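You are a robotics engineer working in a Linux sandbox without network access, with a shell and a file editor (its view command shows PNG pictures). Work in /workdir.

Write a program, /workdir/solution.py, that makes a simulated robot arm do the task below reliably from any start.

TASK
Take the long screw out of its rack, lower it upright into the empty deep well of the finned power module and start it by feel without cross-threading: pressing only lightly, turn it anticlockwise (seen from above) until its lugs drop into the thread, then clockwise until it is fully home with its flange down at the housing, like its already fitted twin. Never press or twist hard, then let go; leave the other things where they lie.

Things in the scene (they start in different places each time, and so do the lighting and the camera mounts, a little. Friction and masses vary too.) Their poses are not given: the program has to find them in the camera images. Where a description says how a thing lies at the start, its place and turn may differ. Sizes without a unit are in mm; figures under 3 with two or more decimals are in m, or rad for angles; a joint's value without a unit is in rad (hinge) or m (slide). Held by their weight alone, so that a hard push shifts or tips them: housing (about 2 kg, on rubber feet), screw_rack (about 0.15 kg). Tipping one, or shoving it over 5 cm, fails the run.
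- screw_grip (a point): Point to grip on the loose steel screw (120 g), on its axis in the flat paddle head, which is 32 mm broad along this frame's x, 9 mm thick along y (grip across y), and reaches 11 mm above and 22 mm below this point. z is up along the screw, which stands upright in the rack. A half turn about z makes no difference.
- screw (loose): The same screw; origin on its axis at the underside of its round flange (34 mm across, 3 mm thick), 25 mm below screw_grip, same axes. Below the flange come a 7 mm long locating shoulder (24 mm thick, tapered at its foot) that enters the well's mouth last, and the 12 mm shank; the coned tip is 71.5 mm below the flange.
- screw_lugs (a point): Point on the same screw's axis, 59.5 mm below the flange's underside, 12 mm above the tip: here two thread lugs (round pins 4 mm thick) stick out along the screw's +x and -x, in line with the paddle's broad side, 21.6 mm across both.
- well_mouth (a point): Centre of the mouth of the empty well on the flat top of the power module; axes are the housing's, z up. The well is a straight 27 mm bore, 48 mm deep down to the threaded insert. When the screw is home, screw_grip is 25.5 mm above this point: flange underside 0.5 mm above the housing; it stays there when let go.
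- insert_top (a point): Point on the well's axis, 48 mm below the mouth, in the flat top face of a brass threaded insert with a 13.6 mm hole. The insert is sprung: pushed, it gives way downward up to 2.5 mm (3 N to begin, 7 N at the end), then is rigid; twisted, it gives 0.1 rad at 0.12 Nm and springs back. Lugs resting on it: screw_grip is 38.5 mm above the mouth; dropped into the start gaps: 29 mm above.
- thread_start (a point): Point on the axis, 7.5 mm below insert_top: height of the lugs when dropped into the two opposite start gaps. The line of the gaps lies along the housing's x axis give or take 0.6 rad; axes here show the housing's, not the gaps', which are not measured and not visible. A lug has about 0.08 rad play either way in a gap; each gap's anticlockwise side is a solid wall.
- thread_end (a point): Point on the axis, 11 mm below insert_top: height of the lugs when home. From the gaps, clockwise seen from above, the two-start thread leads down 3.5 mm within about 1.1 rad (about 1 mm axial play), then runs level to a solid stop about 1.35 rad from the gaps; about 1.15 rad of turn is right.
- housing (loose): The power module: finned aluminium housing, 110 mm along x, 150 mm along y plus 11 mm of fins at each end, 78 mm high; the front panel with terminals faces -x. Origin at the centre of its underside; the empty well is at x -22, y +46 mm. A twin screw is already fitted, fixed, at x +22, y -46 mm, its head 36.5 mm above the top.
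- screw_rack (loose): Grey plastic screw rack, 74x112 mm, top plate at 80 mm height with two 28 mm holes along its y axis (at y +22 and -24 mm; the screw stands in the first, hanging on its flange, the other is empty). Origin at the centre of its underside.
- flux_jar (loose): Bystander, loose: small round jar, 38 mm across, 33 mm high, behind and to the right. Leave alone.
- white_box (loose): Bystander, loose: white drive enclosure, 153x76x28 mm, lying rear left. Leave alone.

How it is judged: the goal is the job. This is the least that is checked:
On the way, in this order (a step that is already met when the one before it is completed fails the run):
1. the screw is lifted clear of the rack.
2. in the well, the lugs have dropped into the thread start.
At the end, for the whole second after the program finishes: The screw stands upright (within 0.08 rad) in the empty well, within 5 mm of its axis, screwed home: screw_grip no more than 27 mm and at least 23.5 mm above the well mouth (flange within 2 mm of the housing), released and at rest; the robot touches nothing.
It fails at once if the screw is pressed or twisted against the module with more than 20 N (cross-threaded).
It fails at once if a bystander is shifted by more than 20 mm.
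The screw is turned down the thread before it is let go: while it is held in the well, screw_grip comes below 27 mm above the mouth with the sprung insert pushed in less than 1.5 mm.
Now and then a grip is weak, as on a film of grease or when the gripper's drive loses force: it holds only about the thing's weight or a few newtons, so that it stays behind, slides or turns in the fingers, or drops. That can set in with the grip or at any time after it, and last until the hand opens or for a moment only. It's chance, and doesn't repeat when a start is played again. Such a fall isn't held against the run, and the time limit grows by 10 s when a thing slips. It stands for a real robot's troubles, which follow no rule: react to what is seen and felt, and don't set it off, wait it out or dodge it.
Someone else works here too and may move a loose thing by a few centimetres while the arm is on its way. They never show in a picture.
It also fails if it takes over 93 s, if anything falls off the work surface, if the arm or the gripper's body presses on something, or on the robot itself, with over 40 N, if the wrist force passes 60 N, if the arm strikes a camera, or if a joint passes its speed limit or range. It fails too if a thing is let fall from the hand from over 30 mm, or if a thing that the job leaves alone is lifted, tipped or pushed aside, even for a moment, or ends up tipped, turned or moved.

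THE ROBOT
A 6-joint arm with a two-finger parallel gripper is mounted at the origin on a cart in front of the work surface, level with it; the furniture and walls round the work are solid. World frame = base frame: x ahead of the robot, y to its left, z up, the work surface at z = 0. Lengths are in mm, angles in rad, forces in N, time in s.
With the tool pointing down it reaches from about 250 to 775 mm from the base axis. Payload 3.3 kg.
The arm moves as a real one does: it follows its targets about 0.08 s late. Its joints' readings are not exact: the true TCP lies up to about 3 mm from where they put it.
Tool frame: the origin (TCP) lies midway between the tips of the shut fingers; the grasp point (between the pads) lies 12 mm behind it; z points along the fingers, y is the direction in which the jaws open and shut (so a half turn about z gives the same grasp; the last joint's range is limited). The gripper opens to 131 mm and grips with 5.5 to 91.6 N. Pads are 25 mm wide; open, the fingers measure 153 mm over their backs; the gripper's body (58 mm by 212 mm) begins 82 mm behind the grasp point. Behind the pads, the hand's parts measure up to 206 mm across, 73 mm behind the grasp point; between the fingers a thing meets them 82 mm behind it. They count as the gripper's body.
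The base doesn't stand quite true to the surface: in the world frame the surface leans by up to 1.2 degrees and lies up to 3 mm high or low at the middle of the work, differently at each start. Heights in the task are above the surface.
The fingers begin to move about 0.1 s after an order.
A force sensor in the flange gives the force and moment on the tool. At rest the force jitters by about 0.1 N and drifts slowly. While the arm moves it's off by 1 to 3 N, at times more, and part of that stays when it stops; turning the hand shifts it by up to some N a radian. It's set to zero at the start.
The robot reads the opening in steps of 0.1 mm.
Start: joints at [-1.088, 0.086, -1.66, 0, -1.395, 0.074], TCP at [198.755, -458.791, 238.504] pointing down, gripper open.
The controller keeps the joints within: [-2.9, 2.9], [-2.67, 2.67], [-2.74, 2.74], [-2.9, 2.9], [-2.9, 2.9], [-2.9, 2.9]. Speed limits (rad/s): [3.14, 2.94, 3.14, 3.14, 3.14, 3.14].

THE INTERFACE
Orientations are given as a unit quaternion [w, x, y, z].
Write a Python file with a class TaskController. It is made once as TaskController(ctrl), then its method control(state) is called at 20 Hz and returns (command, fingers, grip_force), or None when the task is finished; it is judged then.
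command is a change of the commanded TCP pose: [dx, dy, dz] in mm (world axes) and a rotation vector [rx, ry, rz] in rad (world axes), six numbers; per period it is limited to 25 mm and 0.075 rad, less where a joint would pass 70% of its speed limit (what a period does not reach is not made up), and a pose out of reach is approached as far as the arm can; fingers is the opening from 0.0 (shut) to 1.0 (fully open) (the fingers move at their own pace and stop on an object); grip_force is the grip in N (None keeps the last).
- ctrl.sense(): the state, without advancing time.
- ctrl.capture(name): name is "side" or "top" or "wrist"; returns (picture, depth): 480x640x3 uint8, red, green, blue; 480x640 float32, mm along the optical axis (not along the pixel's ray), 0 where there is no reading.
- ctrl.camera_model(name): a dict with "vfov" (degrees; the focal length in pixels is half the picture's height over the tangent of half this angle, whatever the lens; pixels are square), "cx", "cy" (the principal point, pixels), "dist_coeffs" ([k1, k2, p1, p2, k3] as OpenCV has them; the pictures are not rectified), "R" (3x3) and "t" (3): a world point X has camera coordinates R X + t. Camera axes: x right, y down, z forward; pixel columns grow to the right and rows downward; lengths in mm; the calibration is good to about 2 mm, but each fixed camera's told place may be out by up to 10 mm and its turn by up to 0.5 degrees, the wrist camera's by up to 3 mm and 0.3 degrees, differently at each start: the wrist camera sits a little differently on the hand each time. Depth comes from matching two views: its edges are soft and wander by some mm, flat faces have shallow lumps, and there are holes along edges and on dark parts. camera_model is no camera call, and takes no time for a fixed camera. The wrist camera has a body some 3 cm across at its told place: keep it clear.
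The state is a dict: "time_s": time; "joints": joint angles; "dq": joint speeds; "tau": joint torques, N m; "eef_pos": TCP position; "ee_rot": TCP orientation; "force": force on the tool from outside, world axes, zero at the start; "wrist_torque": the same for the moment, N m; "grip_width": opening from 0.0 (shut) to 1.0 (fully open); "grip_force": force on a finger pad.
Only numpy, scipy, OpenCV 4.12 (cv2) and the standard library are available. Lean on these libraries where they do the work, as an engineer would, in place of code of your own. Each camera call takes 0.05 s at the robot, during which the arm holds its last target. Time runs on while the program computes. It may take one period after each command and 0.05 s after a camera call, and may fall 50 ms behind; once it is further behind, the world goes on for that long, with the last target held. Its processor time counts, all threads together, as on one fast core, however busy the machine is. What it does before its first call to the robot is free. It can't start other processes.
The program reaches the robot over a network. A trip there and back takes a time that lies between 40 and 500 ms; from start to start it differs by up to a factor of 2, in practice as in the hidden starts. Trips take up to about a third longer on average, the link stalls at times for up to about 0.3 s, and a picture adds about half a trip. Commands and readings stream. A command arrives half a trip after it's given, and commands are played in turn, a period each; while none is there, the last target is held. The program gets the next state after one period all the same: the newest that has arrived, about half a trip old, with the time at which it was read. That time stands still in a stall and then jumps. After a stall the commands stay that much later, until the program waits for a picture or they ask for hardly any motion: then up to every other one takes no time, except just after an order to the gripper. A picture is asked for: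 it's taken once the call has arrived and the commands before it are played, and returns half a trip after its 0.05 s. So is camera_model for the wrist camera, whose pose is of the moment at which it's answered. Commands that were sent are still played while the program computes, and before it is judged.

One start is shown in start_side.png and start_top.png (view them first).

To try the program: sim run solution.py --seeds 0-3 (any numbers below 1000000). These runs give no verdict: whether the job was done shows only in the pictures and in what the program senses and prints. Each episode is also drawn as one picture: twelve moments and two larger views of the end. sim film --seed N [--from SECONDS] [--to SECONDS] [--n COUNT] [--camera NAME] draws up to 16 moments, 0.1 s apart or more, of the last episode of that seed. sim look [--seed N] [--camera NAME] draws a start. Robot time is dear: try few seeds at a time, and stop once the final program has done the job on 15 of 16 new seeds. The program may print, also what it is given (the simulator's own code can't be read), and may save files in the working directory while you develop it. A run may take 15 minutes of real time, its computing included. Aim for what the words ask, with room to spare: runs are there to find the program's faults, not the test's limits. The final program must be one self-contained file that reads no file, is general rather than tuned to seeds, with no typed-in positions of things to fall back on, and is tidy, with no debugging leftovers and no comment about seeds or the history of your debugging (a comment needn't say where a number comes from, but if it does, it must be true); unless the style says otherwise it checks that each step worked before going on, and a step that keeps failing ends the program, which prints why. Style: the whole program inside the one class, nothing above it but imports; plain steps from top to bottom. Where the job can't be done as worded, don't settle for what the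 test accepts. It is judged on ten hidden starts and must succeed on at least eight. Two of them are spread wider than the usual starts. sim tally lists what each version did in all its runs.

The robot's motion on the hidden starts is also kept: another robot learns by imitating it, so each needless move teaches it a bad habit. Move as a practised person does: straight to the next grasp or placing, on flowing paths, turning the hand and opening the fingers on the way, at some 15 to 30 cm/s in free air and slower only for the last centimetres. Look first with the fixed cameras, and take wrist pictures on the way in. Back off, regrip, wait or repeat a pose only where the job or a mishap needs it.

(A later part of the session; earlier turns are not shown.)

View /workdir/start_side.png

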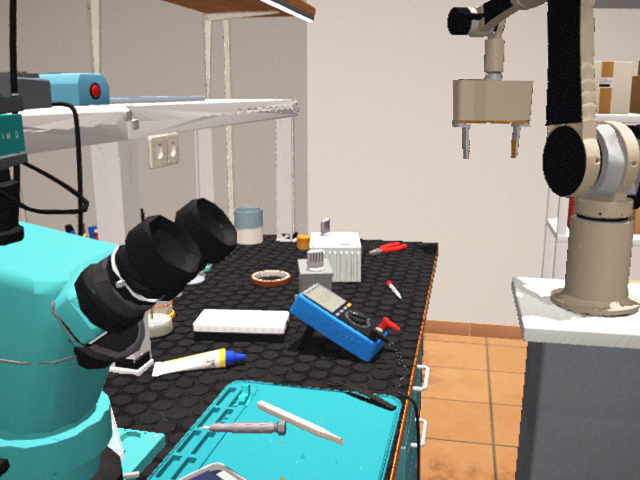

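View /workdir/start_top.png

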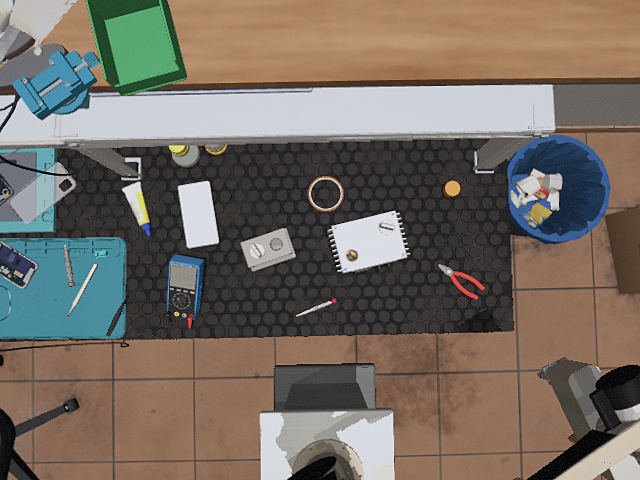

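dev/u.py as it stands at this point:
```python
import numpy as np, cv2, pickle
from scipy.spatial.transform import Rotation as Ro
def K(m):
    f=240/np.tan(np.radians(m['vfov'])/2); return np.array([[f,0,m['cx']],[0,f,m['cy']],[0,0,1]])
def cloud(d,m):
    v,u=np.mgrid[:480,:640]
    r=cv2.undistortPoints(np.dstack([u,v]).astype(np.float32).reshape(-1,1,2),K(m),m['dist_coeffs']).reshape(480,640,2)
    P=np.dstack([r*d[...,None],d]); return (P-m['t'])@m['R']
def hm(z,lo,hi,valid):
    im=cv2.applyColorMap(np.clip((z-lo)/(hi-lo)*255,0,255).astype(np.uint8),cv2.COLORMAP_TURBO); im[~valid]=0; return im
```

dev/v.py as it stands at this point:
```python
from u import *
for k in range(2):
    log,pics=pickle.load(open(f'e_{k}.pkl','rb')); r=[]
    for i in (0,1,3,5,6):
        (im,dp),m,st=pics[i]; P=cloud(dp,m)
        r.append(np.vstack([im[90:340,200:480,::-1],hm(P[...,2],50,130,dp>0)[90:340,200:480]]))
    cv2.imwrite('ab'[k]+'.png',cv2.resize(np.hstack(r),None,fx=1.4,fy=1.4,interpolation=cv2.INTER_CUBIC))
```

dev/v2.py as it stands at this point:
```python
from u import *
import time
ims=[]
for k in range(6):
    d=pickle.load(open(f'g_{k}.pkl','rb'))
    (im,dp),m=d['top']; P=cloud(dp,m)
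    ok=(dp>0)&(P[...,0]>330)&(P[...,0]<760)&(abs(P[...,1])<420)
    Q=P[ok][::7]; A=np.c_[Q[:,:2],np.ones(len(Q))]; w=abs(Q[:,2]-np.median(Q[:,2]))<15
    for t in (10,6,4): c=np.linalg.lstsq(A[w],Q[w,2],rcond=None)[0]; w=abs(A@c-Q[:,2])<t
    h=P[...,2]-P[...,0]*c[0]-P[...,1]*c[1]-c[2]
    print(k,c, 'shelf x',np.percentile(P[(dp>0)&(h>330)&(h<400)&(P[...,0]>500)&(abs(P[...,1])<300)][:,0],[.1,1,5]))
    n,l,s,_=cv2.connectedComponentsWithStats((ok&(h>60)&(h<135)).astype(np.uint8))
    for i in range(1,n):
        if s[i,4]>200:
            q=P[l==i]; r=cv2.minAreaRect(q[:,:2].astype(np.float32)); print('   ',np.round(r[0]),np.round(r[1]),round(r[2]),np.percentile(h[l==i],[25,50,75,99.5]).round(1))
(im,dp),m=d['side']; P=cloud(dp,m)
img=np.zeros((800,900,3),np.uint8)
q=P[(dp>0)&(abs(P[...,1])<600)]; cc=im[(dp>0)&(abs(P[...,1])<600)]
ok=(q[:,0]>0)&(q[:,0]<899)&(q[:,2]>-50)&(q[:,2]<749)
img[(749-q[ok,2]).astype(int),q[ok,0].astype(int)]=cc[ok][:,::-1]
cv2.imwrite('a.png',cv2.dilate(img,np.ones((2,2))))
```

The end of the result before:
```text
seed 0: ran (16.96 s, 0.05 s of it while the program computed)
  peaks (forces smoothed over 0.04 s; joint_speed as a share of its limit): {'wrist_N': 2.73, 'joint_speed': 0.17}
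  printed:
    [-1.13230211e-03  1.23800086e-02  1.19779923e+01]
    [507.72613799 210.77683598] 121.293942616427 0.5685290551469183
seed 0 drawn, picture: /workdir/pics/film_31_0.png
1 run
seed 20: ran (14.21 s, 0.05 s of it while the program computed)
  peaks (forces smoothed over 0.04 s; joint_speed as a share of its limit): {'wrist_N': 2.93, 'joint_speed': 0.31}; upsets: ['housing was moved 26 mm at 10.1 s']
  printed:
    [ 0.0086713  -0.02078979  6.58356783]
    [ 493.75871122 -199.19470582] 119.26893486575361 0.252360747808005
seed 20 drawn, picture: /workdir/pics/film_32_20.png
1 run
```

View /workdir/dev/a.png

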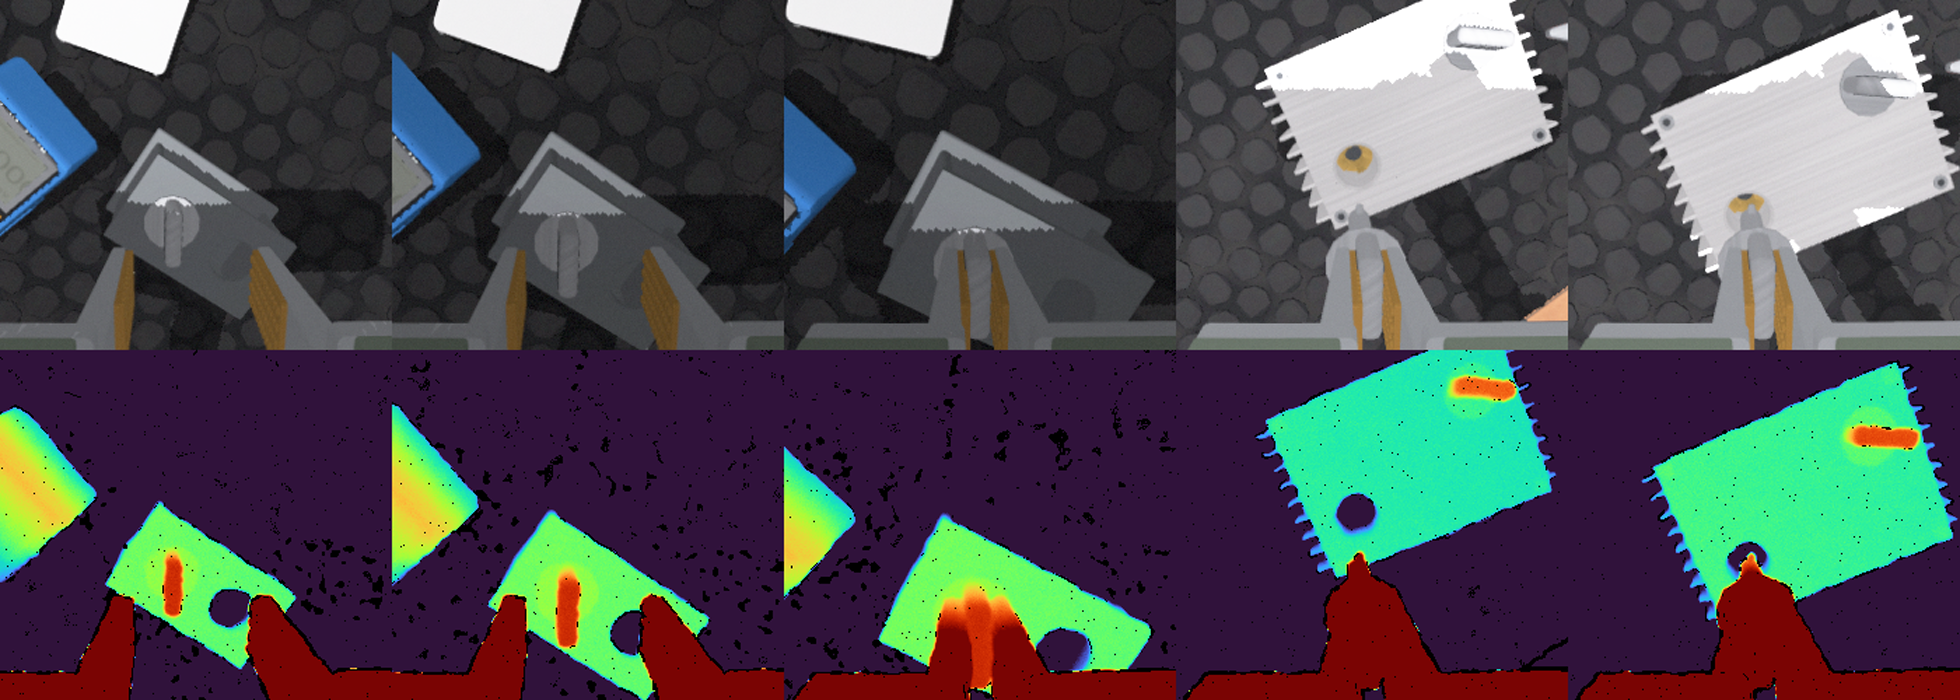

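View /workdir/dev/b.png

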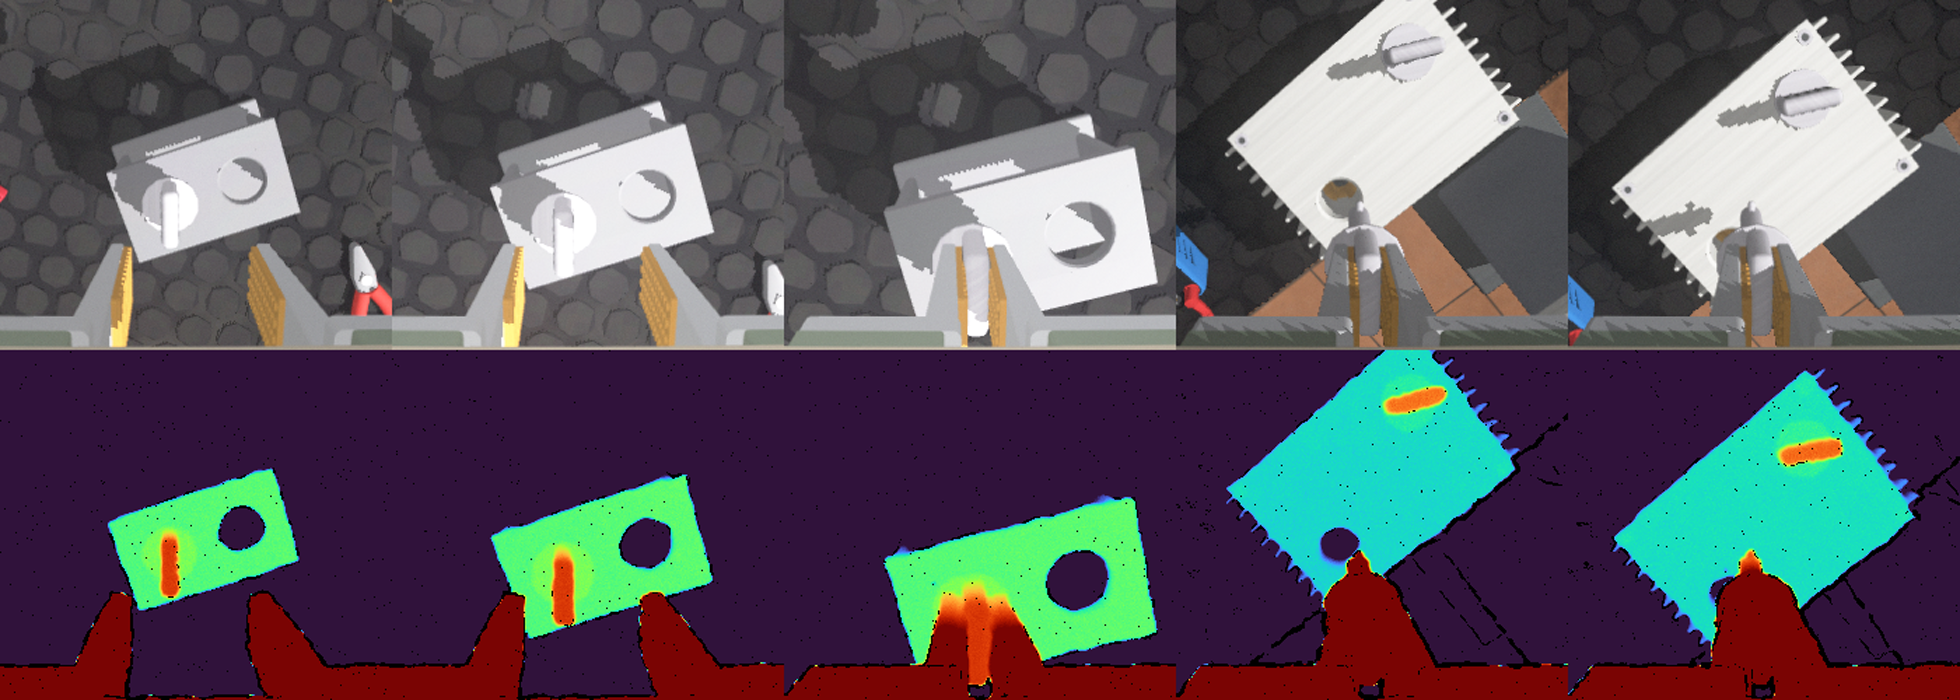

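```bash
cd /workdir/dev; cat > v.py <<'E'
from u import *
def plot(pts,ax,lim,s=6,col=None):
    W=int((lim[1]-lim[0])*s);H=int((lim[3]-lim[2])*s); im=np.full((H,W,3),255,np.uint8)
    for g in range(int(np.ceil(lim[0]/10))*10,lim[1],10): cv2.line(im,(int((g-lim[0])*s),0),(int((g-lim[0])*s),H),(220,220,220)); cv2.putText(im,str(g),(int((g-lim[0])*s),10),0,.35,(0,0,0))
    for g in range(int(np.ceil(lim[2]/10))*10,lim[3],10): cv2.line(im,(0,int((g-lim[2])*s)),(W,int((g-lim[2])*s)),(220,220,220)); cv2.putText(im,str(g),(0,int((g-lim[2])*s)),0,.35,(0,0,0))
    for i,p in enumerate(pts): cv2.circle(im,(int((p[ax[0]]-lim[0])*s),int((p[ax[1]]-lim[2])*s)),1,(200,0,0) if col is None else tuple(map(int,col[i])),-1)
    return im
if __name__=='__main__':
  out=[]
  for k in range(2):
    log,pics=pickle.load(open(f'e_{k}.pkl','rb')); r=[]
    for i in (1,2,5):
        (im,dp),m,st=pics[i]; P=cloud(dp,m); q=st['ee_rot']; R=Ro.from_quat([*q[1:],q[0]]).as_matrix()
        T=((P-st['eef_pos'])@R)[dp>0]; T=T[(abs(T[:,0])<40)&(abs(T[:,1])<40)&(T[:,2]>-40)&(T[:,2]<90)]
        r.append(plot(T[abs(T[:,1]-(0,-3)[k]*0)<4],(0,2),(-30,35,-40,90),4))
        r.append(plot(T,(1,2),(-40,40,-40,90),4))
    out.append(np.hstack(r))
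    for st,p in log[::6]: print(round(st['time_s'],2),(st['eef_pos']-p[:3]).round(1),st['force'].round(2),st['wrist_torque'].round(3),round(st['grip_width']*131,1),round(st['grip_force'],1))
  cv2.imwrite('a.png',np.vstack(out))
E
python3 v.py
```

View /workdir/dev/a.png

```text
0.0 [-0.1 -0.2  0. ] [0. 0. 0.] [-0.    -0.001  0.001] 131.0 0.0
0.52 [-3.6 -7.7  0.8] [-0.08 -0.44 -0.35] [-0.041  0.025 -0.012] 114.8 0.0
0.81 [ -7.8 -15.1   1.6] [-1.05 -0.46 -0.15] [-0.021  0.033 -0.   ] 50.7 0.0
1.11 [-10.6 -22.3   2.1] [-0.44  0.14 -0.41] [-0.021  0.028 -0.004] 45.8 0.0
1.39 [-14.3 -30.3   2.6] [-1.11  0.67 -0.6 ] [-0.006  0.043  0.009] 45.8 0.0
1.72 [-15.3 -32.6   2.8] [-0.88  1.13 -0.26] [-0.007  0.051  0.007] 45.8 0.0
2.02 [-17.3 -36.6   3.1] [-2.04 -0.34  0.19] [-0.006  0.076  0.021] 45.8 0.0
2.31 [-19.5 -40.9   3.4] [-2.62  0.6   1.13] [-0.007  0.073  0.007] 45.8 0.0
2.6 [-21.2 -44.4   3.7] [-3.65 -1.54 -0.28] [-0.023  0.108  0.012] 45.8 0.0
2.91 [-21.1 -44.    3.8] [-3.12 -1.7  -0.35] [-0.044  0.131  0.007] 45.8 0.0
3.21 [-22.  -43.9   4.9] [-4.67 -2.24  0.12] [-0.042  0.152  0.035] 45.8 0.0
3.51 [-23.2 -42.8   3.3] [-3.87 -1.37 -1.16] [-0.066  0.173  0.027] 45.8 0.0
3.8 [-23.  -42.5   3.4] [-4.59 -2.93  0.6 ] [-0.082  0.167  0.055] 45.8 0.0
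4.12 [-20.3 -36.8   3.1] [-4.74 -4.08  0.07] [-0.112  0.19   0.037] 45.8 0.0
4.4 [-18.5 -35.2   3.3] [-6.63 -2.98  0.09] [-0.12   0.189  0.047] 45.8 0.0
4.72 [-13.2 -27.5   2.2] [-6.05 -4.54  0.08] [-0.131  0.198  0.061] 45.8 0.0
5.01 [-10.  -22.1   1.9] [-4.95 -4.96 -0.11] [-0.153  0.21   0.059] 45.8 0.0
5.32 [ -5.9 -14.1   1.4] [-5.47 -4.84 -1.25] [-0.163  0.193  0.065] 45.8 0.0
5.59 [-3.2 -7.5  0.9] [-6.62 -4.53  0.21] [-0.17   0.213  0.068] 45.8 0.0
5.89 [-0.  -0.4  0.4] [-5.72 -5.22  0.08] [-0.153  0.173  0.068] 45.8 0.0
6.53 [ 0.6  0.1 36.5] [-6.71 -6.1   1.97] [-0.212  0.251  0.065] 45.8 0.0
6.84 [-1.4 -0.9 -1.1] [-5.98 -5.07 -1.42] [-0.184  0.223  0.053] 45.8 0.0
7.44 [ 5.3  1.1 19.7] [-5.58 -4.57  0.52] [-0.192  0.16   0.072] 45.8 0.0
7.73 [ 4.8  0.9 23.6] [-6.04 -3.69  0.48] [-0.163  0.211  0.055] 45.8 0.0
8.04 [-0.  -0.3  1.8] [-5.82 -4.09 -0.7 ] [-0.144  0.194  0.049] 45.8 0.0
8.65 [-0.3 -0.3 -0. ] [-5.56 -4.53  0.15] [-0.147  0.211  0.058] 45.8 0.0
8.94 [-0.2 -0.4  0. ] [-5.47 -4.14  1.44] [-0.061  0.248  0.053] 8.8 29.9
9.25 [-0.2 -0.4  0. ] [-5.73 -4.03  1.62] [-0.083  0.252  0.057] 8.8 29.9
9.55 [-0.2 -0.4  0. ] [-5.66 -4.05  1.61] [-0.077  0.239  0.057] 8.8 29.9
9.84 [-0.2 -0.4 -0. ] [-5.62 -4.29  1.64] [-0.076  0.239  0.064] 8.8 29.9
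10.49 [ -0.   -0.3 -31.1] [-5.16 -4.42 -2.53] [-0.113  0.146  0.052] 8.8 30.0
10.79 [  0.3  -0.2 -47.4] [-7.54 -6.13 -1.31] [-0.155  0.188  0.066] 8.8 30.0
11.09 [  1.    0.2 -20.2] [-5.46 -5.65 -1.12] [-0.158  0.2    0.06 ] 8.8 30.0
11.71 [0.5 1.4 1.2] [-5.83 -4.28 -1.53] [-0.151  0.217  0.064] 8.8 30.0
12.0 [-0.6 20.4  1.5] [-5.41 -3.86 -1.91] [-0.054  0.199  0.066] 8.8 30.0
12.31 [-2.1 31.7  1.8] [-5.35 -3.38 -1.18] [-0.073  0.189  0.064] 8.8 30.0
12.59 [-1.7 43.1  2.4] [-6.03 -1.89 -1.4 ] [-0.073  0.202  0.052] 8.8 30.0
12.88 [-2.  49.4  2.7] [-6.18 -1.4  -1.02] [-0.057  0.183  0.041] 8.8 30.0
13.19 [-2.1 47.4  2.7] [-4.45 -0.75 -0.84] [-0.039  0.163  0.033] 8.8 30.0
13.5 [-3.7 40.   3.5] [-4.55 -0.05 -1.69] [-0.022  0.166  0.017] 8.8 30.0
13.8 [-3.9 29.5  2.4] [-4.09 -1.88 -0.27] [-0.023  0.122  0.017] 8.8 30.0
14.1 [-1. 14.  1.] [-2.94  0.29 -0.08] [-0.025  0.076  0.007] 8.8 30.0
14.41 [ 0.1 -0.2  0.3] [-2.04 -0.39 -1.26] [-0.032  0.086  0.003] 8.8 30.0
15.02 [-15.9  13.7  17.4] [-3.82  0.26 -1.07] [0.098 0.19  0.015] 8.8 30.0
15.3 [ 0.  -0.7 -2.3] [-1.66 -0.74 -2.68] [-0.049  0.003  0.022] 8.8 30.0
0.0 [-0.3 -0.2  0. ] [0. 0. 0.] [-0.01   0.003  0.002] 131.0 0.0
0.48 [-10.6  -9.6   2.3] [-0.91  0.05 -0.78] [-0.028  0.058 -0.003] 113.0 0.0
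0.78 [-19.6 -17.2   4.2] [-1.08 -0.84 -0.47] [ 0.005  0.024 -0.001] 49.2 0.0
1.08 [-26.2 -22.7   4.9] [ 0.4  -0.05  0.8 ] [-0.028  0.031 -0.012] 45.8 0.0
1.37 [-32.8 -28.2   6. ] [-0.42 -1.33  0.47] [-0.037  0.037 -0.009] 45.8 0.0
1.68 [-33.1 -28.5   7.7] [-2.8  -1.22 -0.52] [-0.024  0.047 -0.009] 45.8 0.0
1.99 [-32.6 -24.7   6.1] [-2.1  -1.63  0.7 ] [-0.002  0.044 -0.013] 45.8 0.0
2.14 [-49.8 -39.2   8.6] [-1.41 -1.74  0.89] [-0.006  0.019 -0.031] 45.8 0.0
2.59 [-33.8 -28.9   6.6] [-2.78 -2.71  1.28] [-0.023  0.011 -0.045] 45.8 0.0
2.89 [-18.9 -16.1   3.2] [-1.98 -2.04  0.72] [-0.024  0.016 -0.042] 45.8 0.0
3.19 [-3.  -2.8  0.8] [-2.93 -2.89 -0.19] [-0.026  0.004 -0.045] 45.8 0.0
3.76 [ 1.6 -0.6 32.2] [-3.01 -3.25  2.58] [-0.041  0.052 -0.056] 45.8 0.0
4.05 [ 0.1 -0.1  1.1] [-2.06 -2.45 -1.75] [-0.045  0.054 -0.058] 45.8 0.0
4.62 [ 1.4 -2.5 16.3] [-1.89 -3.04  0.45] [-0.036  0.017 -0.041] 45.8 0.0
4.92 [ 0.8 -2.8 21.7] [-2.62 -3.22  0.72] [-0.044  0.048 -0.06 ] 45.8 0.0
5.22 [-0.3 -0.4  3.2] [-3.04 -3.84  0.74] [-0.061  0.036 -0.06 ] 45.8 0.0
5.78 [-0.2 -0.  -0.1] [-2.99 -3.46  0.69] [-0.05   0.038 -0.069] 45.8 0.0
6.08 [-0.2 -0.  -0.1] [-3.   -3.29  1.31] [-0.025  0.064 -0.065] 8.8 30.0
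6.38 [-0.2 -0.  -0.1] [-2.71 -3.28  1.19] [-0.02   0.073 -0.053] 8.8 30.0
6.69 [-0.2 -0.  -0.1] [-3.04 -3.17  1.19] [-0.016  0.068 -0.062] 8.8 30.0
6.99 [-0.2 -0.  -0.1] [-2.97 -3.26  1.2 ] [-0.019  0.072 -0.059] 8.8 30.0
7.55 [ -0.1  -0.1 -23.3] [-2.7  -3.59 -1.82] [-0.027  0.032 -0.065] 8.8 30.0
7.86 [  0.3  -0.2 -41.5] [-2.47 -2.24 -2.06] [-0.031  0.035 -0.051] 8.8 30.0
8.16 [  1.   -0.4 -23.4] [-1.89 -2.64  0.02] [-0.037  0.041 -0.046] 8.8 30.0
8.46 [ 1.  -0.7  1.4] [-2.66 -3.75 -1.64] [-0.021  0.035 -0.047] 8.8 30.0
9.02 [  5.4 -13.5   1.4] [-2.45 -4.11 -1.52] [-0.099 -0.018 -0.04 ] 8.8 30.0
9.32 [  7.1 -24.5   1.2] [-2.9  -3.81 -1.2 ] [-0.088  0.021 -0.043] 8.8 30.0
9.62 [ 10.2 -33.2   1.6] [-2.49 -3.27 -1.27] [-0.06   0.02  -0.041] 8.8 30.0
9.93 [ 11.9 -38.5   2. ] [-2.65 -3.8  -1.73] [-0.055  0.007 -0.033] 8.8 30.0
10.22 [ 13.  -41.8   2.2] [-2.46 -2.07 -1.68] [-0.038  0.027 -0.022] 8.8 30.0
10.52 [ 12.3 -40.    2.2] [-1.83 -3.39 -1.17] [-0.012  0.019 -0.025] 8.8 30.0
10.82 [  9.8 -33.1   2. ] [-2.19 -0.89 -1.05] [-0.005  0.02  -0.008] 8.8 30.0
11.12 [  6.7 -24.1   1.6] [-2.52 -0.95 -1.23] [ 0.013  0.035 -0.016] 8.8 30.0
11.42 [  2.5 -12.1   1.6] [-1.34 -1.66 -1.38] [ 0.025  0.016 -0.001] 8.8 30.0
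11.72 [-0.6 -0.7  1.6] [-1.19 -0.17 -0.86] [ 0.018  0.044 -0.008] 8.8 30.0
12.3 [-15.   13.9  15.9] [-2.61 -0.18 -0.31] [ 0.07   0.117 -0.008] 8.8 30.0
12.6 [ 0.3 -0.8 -0.8] [-1.31 -0.78 -1.79] [-0.061 -0.008 -0.005] 8.8 30.0
```

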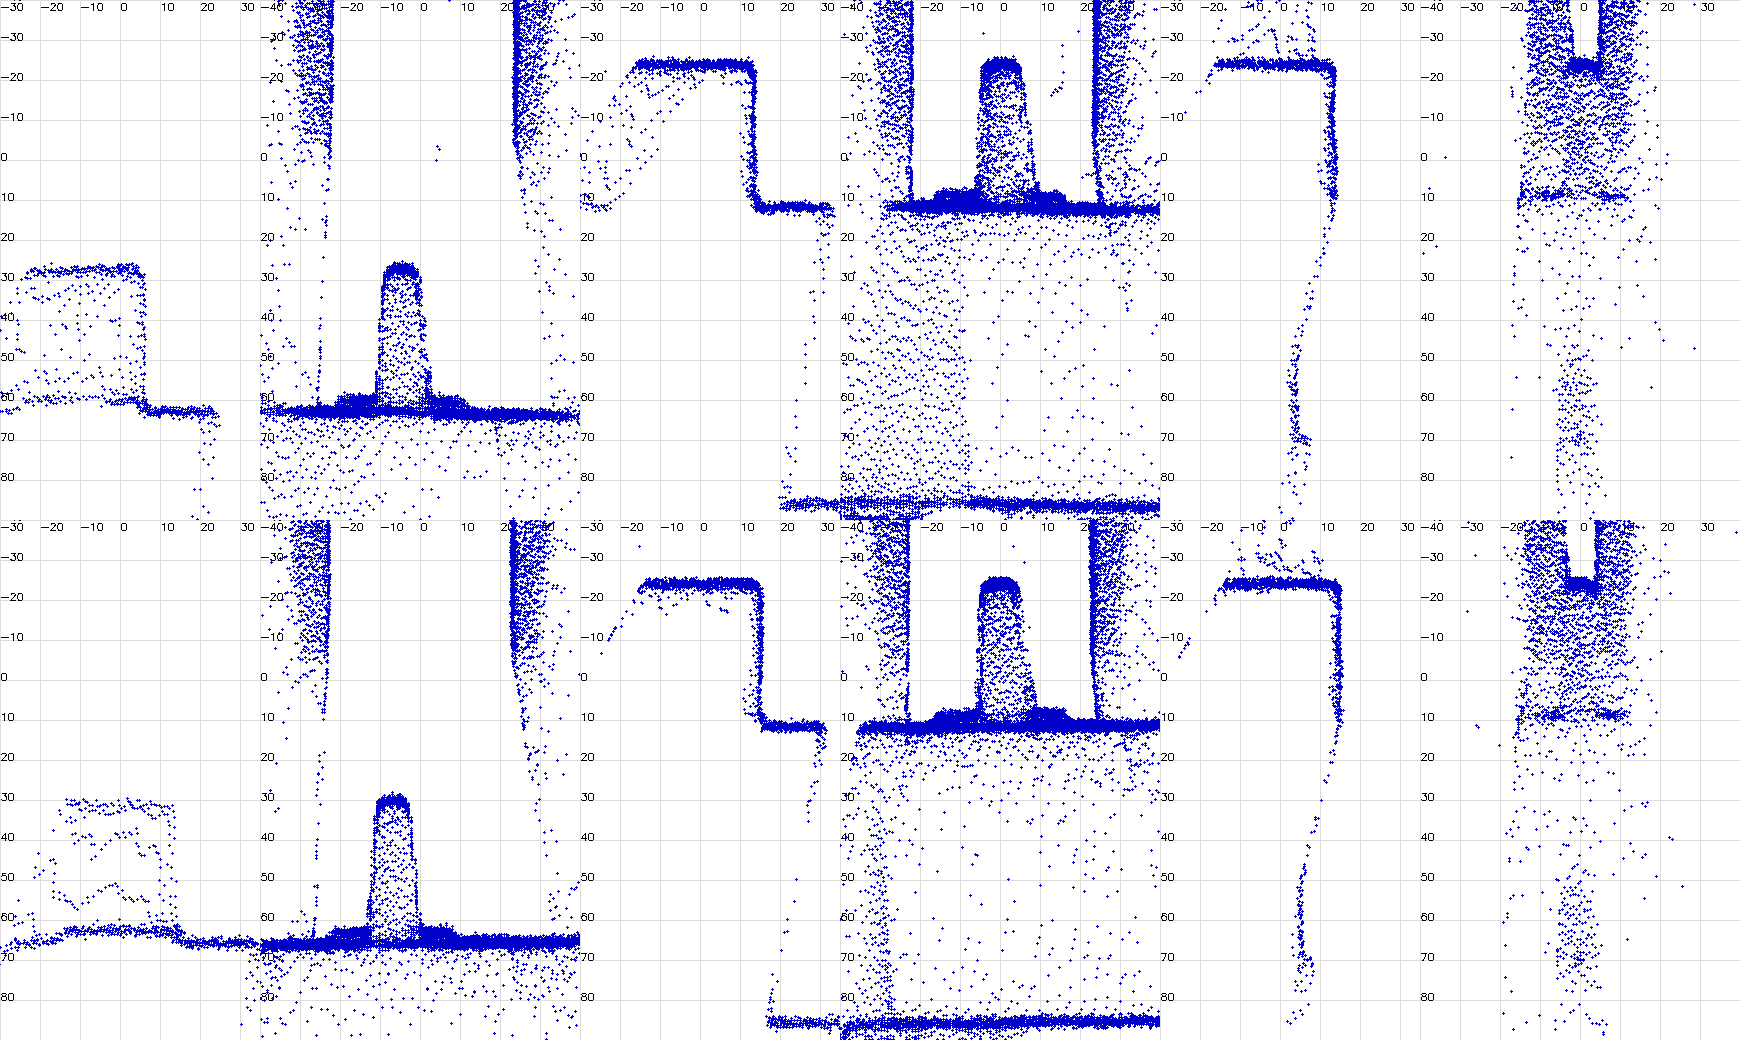

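```bash
cd /workdir/dev; cat > v3.py <<'E'
from v import *
out=[]
for k in range(2):
    log,pics=pickle.load(open(f'e_{k}.pkl','rb')); r=[]
    for i in (1,5):
        (im,dp),m,st=pics[i]; P=cloud(dp,m); q=st['ee_rot']; R=Ro.from_quat([*q[1:],q[0]]).as_matrix()
        T=((P-st['eef_pos'])@R)[dp>0]; C=im[dp>0][:,::-1]; w=st['grip_width']*131/2
        s=(abs(T[:,0])<40)&(abs(T[:,1])>w+1)&(abs(T[:,1])<w+12)&(T[:,2]>-150)&(T[:,2]<10)
        r.append(plot(T[s],(0,2),(-20,40,-150,10),4,C[s]*.7))
        s=(abs(T[:,0])<40)&(abs(T[:,1])<70)&(T[:,2]>-150)&(T[:,2]<10)
        r.append(plot(T[s],(1,2),(-50,50,-150,10),4,C[s]*.7))
        s=(abs(T[:,0])<40)&(abs(T[:,1])<70)&(T[:,2]>-45)&(T[:,2]<-28)
        r.append(plot(T[s],(0,1),(-20,20,-40,40),8,C[s]*.7))
    out.append(np.hstack(r))
cv2.imwrite('a.png',np.vstack(out))
for k in range(6):
    d=pickle.load(open(f'g_{k}.pkl','rb')); (im,dp),m=d['wrist']; st=d['st']
    P=cloud(dp,m); q=st['ee_rot']; R=Ro.from_quat([*q[1:],q[0]]).as_matrix()
    T=((P-st['eef_pos'])@R)[dp>0]
    B=T[(abs(T[:,0]-29)<6)&(abs(T[:,1])<50)&(T[:,2]<-102)]
    c=np.linalg.lstsq(np.c_[B[:,1:],np.ones(len(B))],B[:,0],rcond=None)[0]
    F=T[(T[:,2]>-35)&(T[:,2]<-10)&(abs(T[:,0])<20)&(abs(T[:,1])<80)]
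    o=[]
    for sg in (1,-1):
        f=F[F[:,1]*sg>0]; yi=np.median(f[abs(f[:,0])<7,1]); g=f[((f[:,1]-yi)*sg>2)&((f[:,1]-yi)*sg<7)]; o+=[yi,np.median(g[:,0])]
    print(c.round(4),np.round(o,2), 'dy',round((o[0]+o[2])/2,2),'w',round(o[0]-o[2],2))
E
python3 v3.py
```

View /workdir/dev/a.png

```text
[ 2.20000e-03 -2.37000e-02  2.25112e+01] [ 63.68  10.11 -67.84   9.99] dy -2.08 w 131.51
[-1.40000e-03 -2.19000e-02  2.16459e+01] [ 66.38   8.78 -65.33   9.1 ] dy 0.53 w 131.71
[ 2.60000e-03 -2.35000e-02  2.21415e+01] [ 66.66   9.91 -64.86   9.55] dy 0.9 w 131.52
[ 1.20000e-03 -2.18000e-02  2.42344e+01] [ 65.9   11.64 -65.46  11.63] dy 0.22 w 131.36
[-1.60000e-03 -1.06000e-02  2.74302e+01] [ 66.38  13.1  -64.89  13.77] dy 0.75 w 131.27
[ 3.10000e-03 -1.97000e-02  2.51035e+01] [ 65.72  12.42 -65.5   11.98] dy 0.11 w 131.22
```

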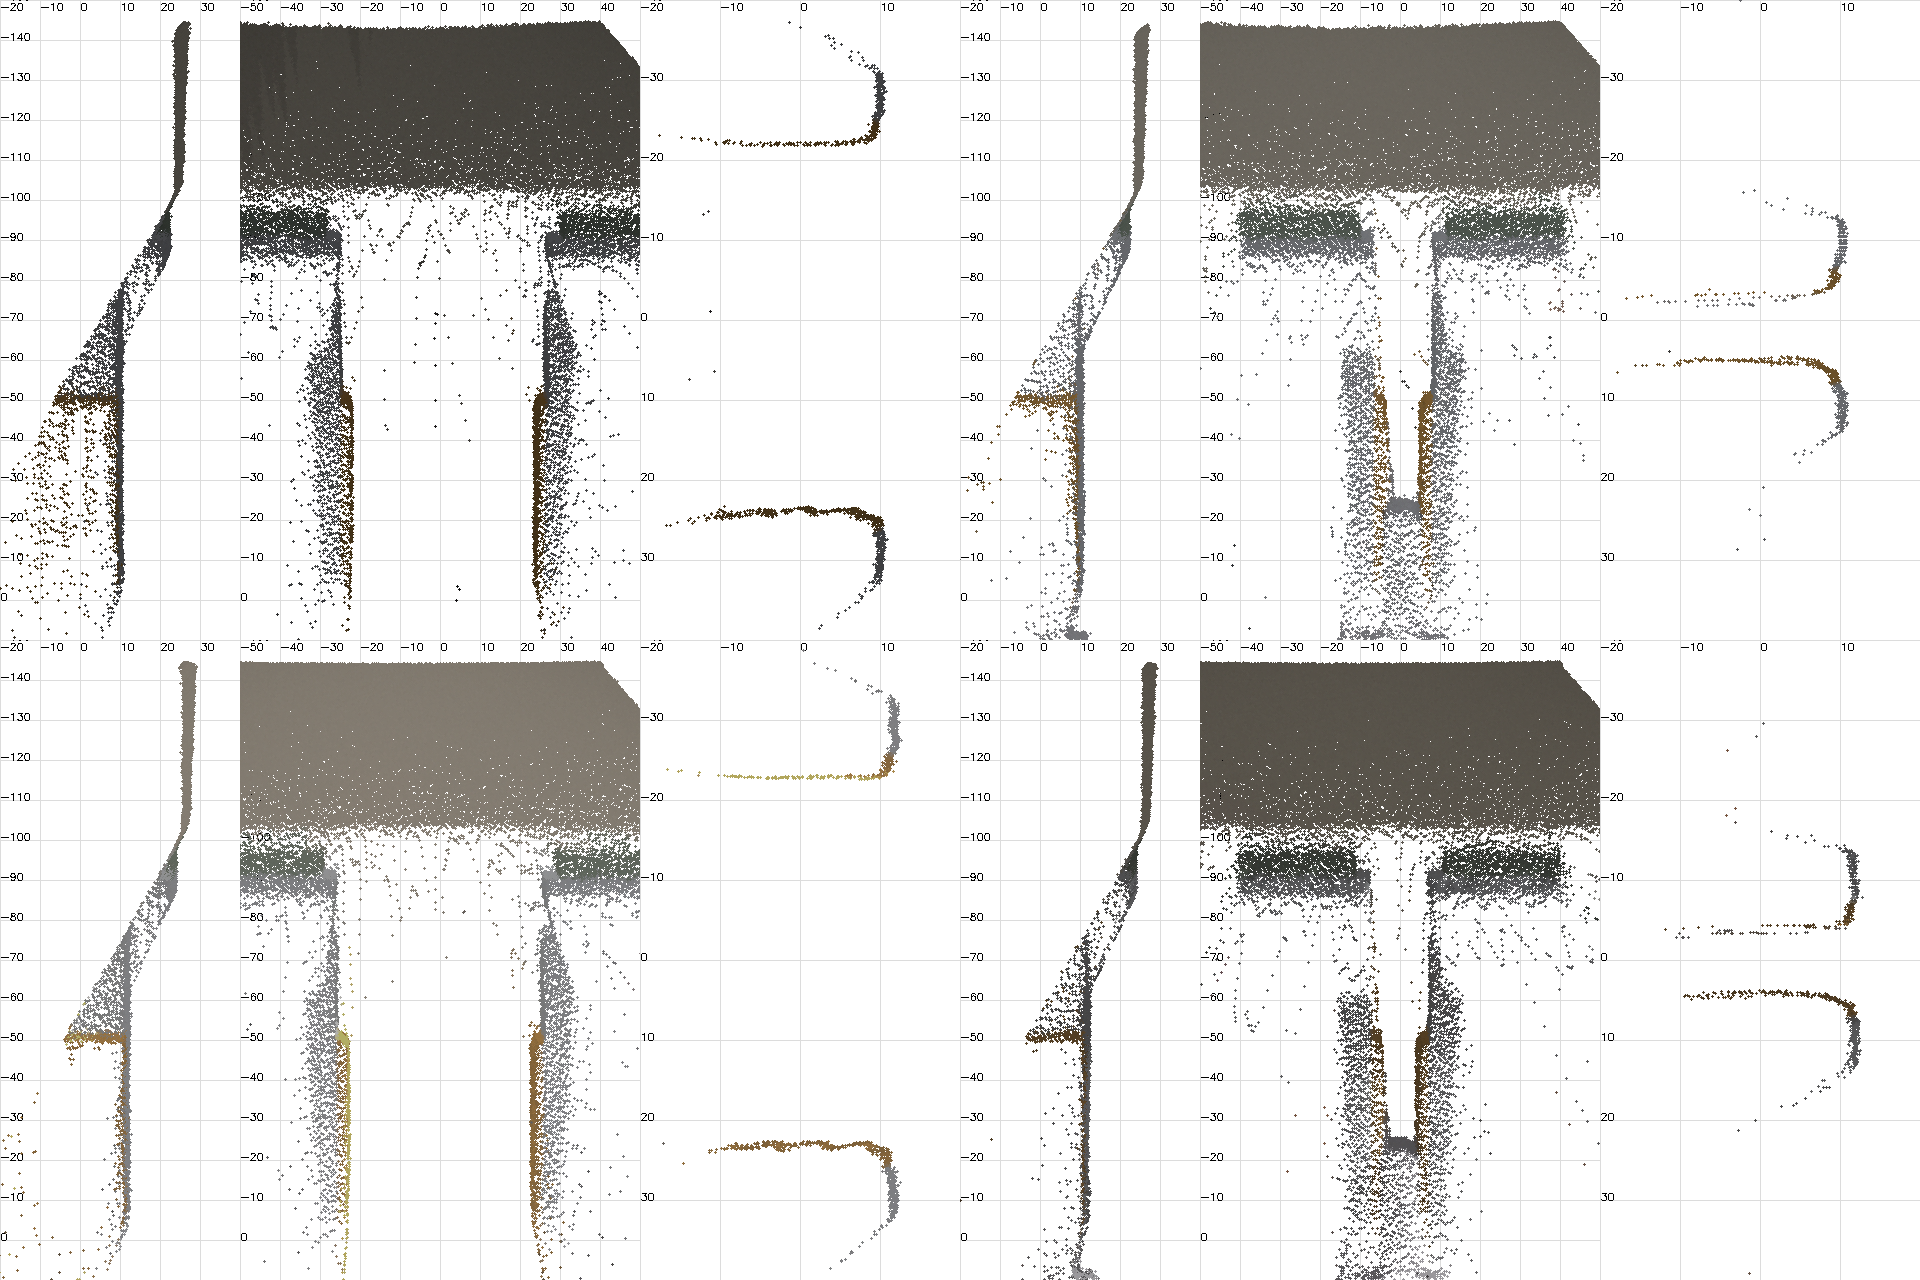

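```bash
cd /workdir/dev; cat > v2.py <<'E'
from u import *
for k in range(30):
    d=pickle.load(open(f'g_{k}.pkl','rb'))
    (im,dp),m=d['top']; P=cloud(dp,m)
    ok=(dp>0)&(P[...,0]>330)&(P[...,0]<760)&(abs(P[...,1])<420)
    Q=P[ok&(abs(P[...,2])<40)][::7]; A=np.c_[Q[:,:2],np.ones(len(Q))]; w=abs(Q[:,2]-np.median(Q[:,2]))<15
    for t in (10,8,6,4): c=np.linalg.lstsq(A[w],Q[w,2],rcond=None)[0]; w=abs(A@c-Q[:,2])<t
    h=P[...,2]-P[...,0]*c[0]-P[...,1]*c[1]-c[2]
    sh=P[(dp>0)&(h>200)&(h<450)&(P[...,0]>500)&(abs(P[...,1])<300)]
    e=np.percentile(sh[:,0],1); top=np.median(sh[(sh[:,0]>e+20)&(sh[:,0]<e+50),2])
    n,l,s,_=cv2.connectedComponentsWithStats((ok&(h>60)&(h<135)).astype(np.uint8)); o=''
    for i in range(1,n):
        if s[i,4]>200:
            q=P[l==i]; r=cv2.minAreaRect(q[:,:2].astype(np.float32)); hd=P[(l==i)&(h>95)][:,:2]
            if min(r[1])>100: o+=f' well {np.round(2*np.array(r[0])-hd.mean(0))} {np.round(sorted(r[1]))} {(r[2]+45)%90-45:.0f}'
            elif min(r[1])<68:
                sc=hd.mean(0); v=np.linalg.eigh(np.cov(hd.T))[1][:,1]; y=np.arctan(v[1]/v[0])
                reach=max(74*np.cos(y)-10*np.sin(y)+18,29*np.cos(y)+106*abs(np.sin(y)))
                o=f' screw {sc.round()} {y:.2f} n{len(hd)} {np.round(sorted(r[1]))} clear {e-sc[0]-reach:.0f}'+o
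    print(k,round(e),round(top),o)
(im,dp),m=pickle.load(open(f'g_0.pkl','rb'))['side']; P=cloud(dp,m)
for y in range(-400,500,100):
    q=P[(dp>0)&(abs(P[...,1]-y)<50)&(P[...,0]>600)&(P[...,0]<745)&(P[...,2]>200)&(P[...,2]<500)]
    if len(q): print(y,np.percentile(q[:,0],1).round(),np.percentile(q[:,2],[1,99]).round())
E
python3 v2.py
```

```text
0 715 377  screw [440. -82.] -0.37 n65 [ 59. 102.] clear 185 screw [ 731. -374.] 0.64 n129 [42. 46.] clear -102 well [411. 148.] [110. 149.] 15
1 721 393  screw [618. 183.] -0.21 n68 [ 57. 100.] clear 11 screw [ 739. -385.] 1.06 n112 [30. 53.] clear -124 well [ 456. -103.] [111. 159.] -15
2 720 393  screw [518. 212.] 0.66 n67 [ 57. 101.] clear 115 screw [ 736. -386.] 0.68 n124 [35. 45.] clear -105 well [ 540. -156.] [115. 157.] -17
3 708 392  screw [417. -71.] -0.22 n65 [ 60. 102.] clear 199 screw [ 733. -395.] 0.50 n118 [26. 50.] clear -104 well [545. 153.] [117. 150.] 5
4 716 376  screw [ 586. -124.] -0.21 n52 [ 60. 103.] clear 38 screw [ 731. -389.] 0.44 n137 [33. 48.] clear -95 well [401. 151.] [112. 154.] -7
5 714 373  screw [456. 216.] 0.08 n81 [ 62. 102.] clear 167 screw [ 729. -382.] 0.17 n132 [33. 48.] clear -104 well [ 445. -106.] [116. 156.] -13
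6 712 390  screw [ 435. -165.] 0.04 n75 [ 60. 109.] clear 186 screw [ 737. -385.] 0.63 n110 [28. 48.] clear -111 well [551. 122.] [112. 158.] -9
7 730 382  screw [ 479. -164.] -0.39 n69 [ 61. 104.] clear 161 well [518. 216.] [117. 154.] 8
8 718 388  screw [536. 151.] -0.25 n64 [61. 95.] clear 90 screw [ 732. -389.] 0.37 n130 [38. 43.] clear -98 well [527. -32.] [116. 150.] 11
9 719 390  screw [462.  63.] -1.28 n64 [ 60. 103.] clear 148 screw [ 735. -390.] 0.75 n117 [34. 42.] clear -109 well [538. -26.] [114. 153.] -2
10 723 377  screw [544.  65.] 0.03 n59 [ 61. 103.] clear 87 well [ 492. -104.] [116. 156.] -12
11 702 381  screw [456.  77.] -0.64 n72 [ 59. 104.] clear 160 screw [ 727. -385.] 0.21 n182 [42. 52.] clear -113 well [ 586. -108.] [118. 160.] -15
12 727 387  screw [ 592. -112.] -0.86 n53 [ 59. 104.] clear 36 screw [ 739. -382.] 1.09 n114 [29. 43.] clear -119 well [469. 141.] [115. 156.] -8
13 711 387  screw [541. -52.] -0.85 n72 [ 57. 102.] clear 71 screw [ 732. -380.] 0.71 n126 [40. 51.] clear -112 well [394. 238.] [111. 151.] -11
14 711 387  screw [ 597. -200.] 0.15 n86 [ 59. 108.] clear 24 screw [ 731. -374.] 0.20 n132 [36. 43.] clear -108 well [475.  97.] [117. 154.] 11
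15 715 383  screw [515. 133.] 0.25 n86 [ 62. 101.] clear 113 screw [ 734. -381.] 0.31 n150 [40. 50.] clear -104 well [418. -48.] [113. 153.] -16
16 712 387  screw [ 547. -170.] -0.60 n82 [ 59. 105.] clear 81 screw [ 731. -391.] 0.29 n124 [33. 48.] clear -105 well [553. 194.] [115. 154.] -6
17 705 385  screw [529. 180.] -0.98 n76 [ 57. 104.] clear 71 screw [ 726. -378.] 0.28 n141 [42. 55.] clear -107 well [ 605. -233.] [115. 162.] -4
18 714 381  screw [ 577. -199.] 0.26 n61 [ 59. 106.] clear 50 screw [ 734. -377.] 0.57 n126 [38. 51.] clear -102 well [474. 188.] [113. 152.] -15
19 718 382  screw [ 496. -179.] -0.14 n69 [ 59. 109.] clear 130 well [554. 211.] [116. 154.] -12
20 708 396  screw [ 495. -205.] 0.19 n103 [ 63. 108.] clear 124 screw [ 732. -390.] 0.40 n123 [35. 51.] clear -107 well [387. 143.] [113. 150.] 1
21 729 393  screw [506.  92.] 0.09 n66 [ 59. 101.] clear 133 well [632. -30.] [115. 155.] -14
22 716 384  screw [ 531. -172.] 0.38 n71 [ 59. 109.] clear 102 screw [ 730. -388.] 0.45 n118 [36. 51.] clear -94 well [438. 132.] [110. 155.] 2
23 713 390  screw [651. 182.] -0.70 n61 [ 59. 102.] clear -28 screw [ 732. -387.] 0.40 n126 [33. 52.] clear -102 well [572. -28.] [113. 155.] -12
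24 703 379  screw [ 584. -200.] -0.03 n93 [ 62. 106.] clear 27 screw [ 730. -375.] 0.57 n139 [37. 55.] clear -109 well [443. 178.] [114. 154.] 0
25 714 373  screw [575.  38.] -0.18 n78 [ 59. 102.] clear 46 screw [ 731. -385.] 0.39 n136 [36. 53.] clear -99 well [ 526. -115.] [114. 157.] -3
26 707 376  screw [547. 125.] 0.04 n91 [ 58. 106.] clear 69 screw [ 727. -378.] 0.21 n141 [32. 51.] clear -108 well [418. -50.] [113. 153.] 7
27 716 389  screw [ 588. -100.] 0.78 n79 [ 61. 101.] clear 33 well [492. 143.] [116. 150.] -5
28 710 389  screw [513.  80.] 1.18 n73 [ 59. 104.] clear 88 screw [ 734. -374.] 0.65 n124 [35. 54.] clear -111 well [ 514. -108.] [114. 157.] -16
29 713 377  screw [562.  66.] 0.44 n77 [62. 99.] clear 71 screw [ 735. -380.] 0.86 n137 [36. 53.] clear -121 well [ 384. -176.] [113. 155.] -9
-400 718.0 [202. 373.]
-300 717.0 [334. 378.]
-200 718.0 [336. 377.]
-100 720.0 [337. 373.]
0 722.0 [338. 373.]
100 717.0 [338. 372.]
200 717.0 [337. 376.]
300 717.0 [333. 374.]
400 719.0 [206. 376.]
```

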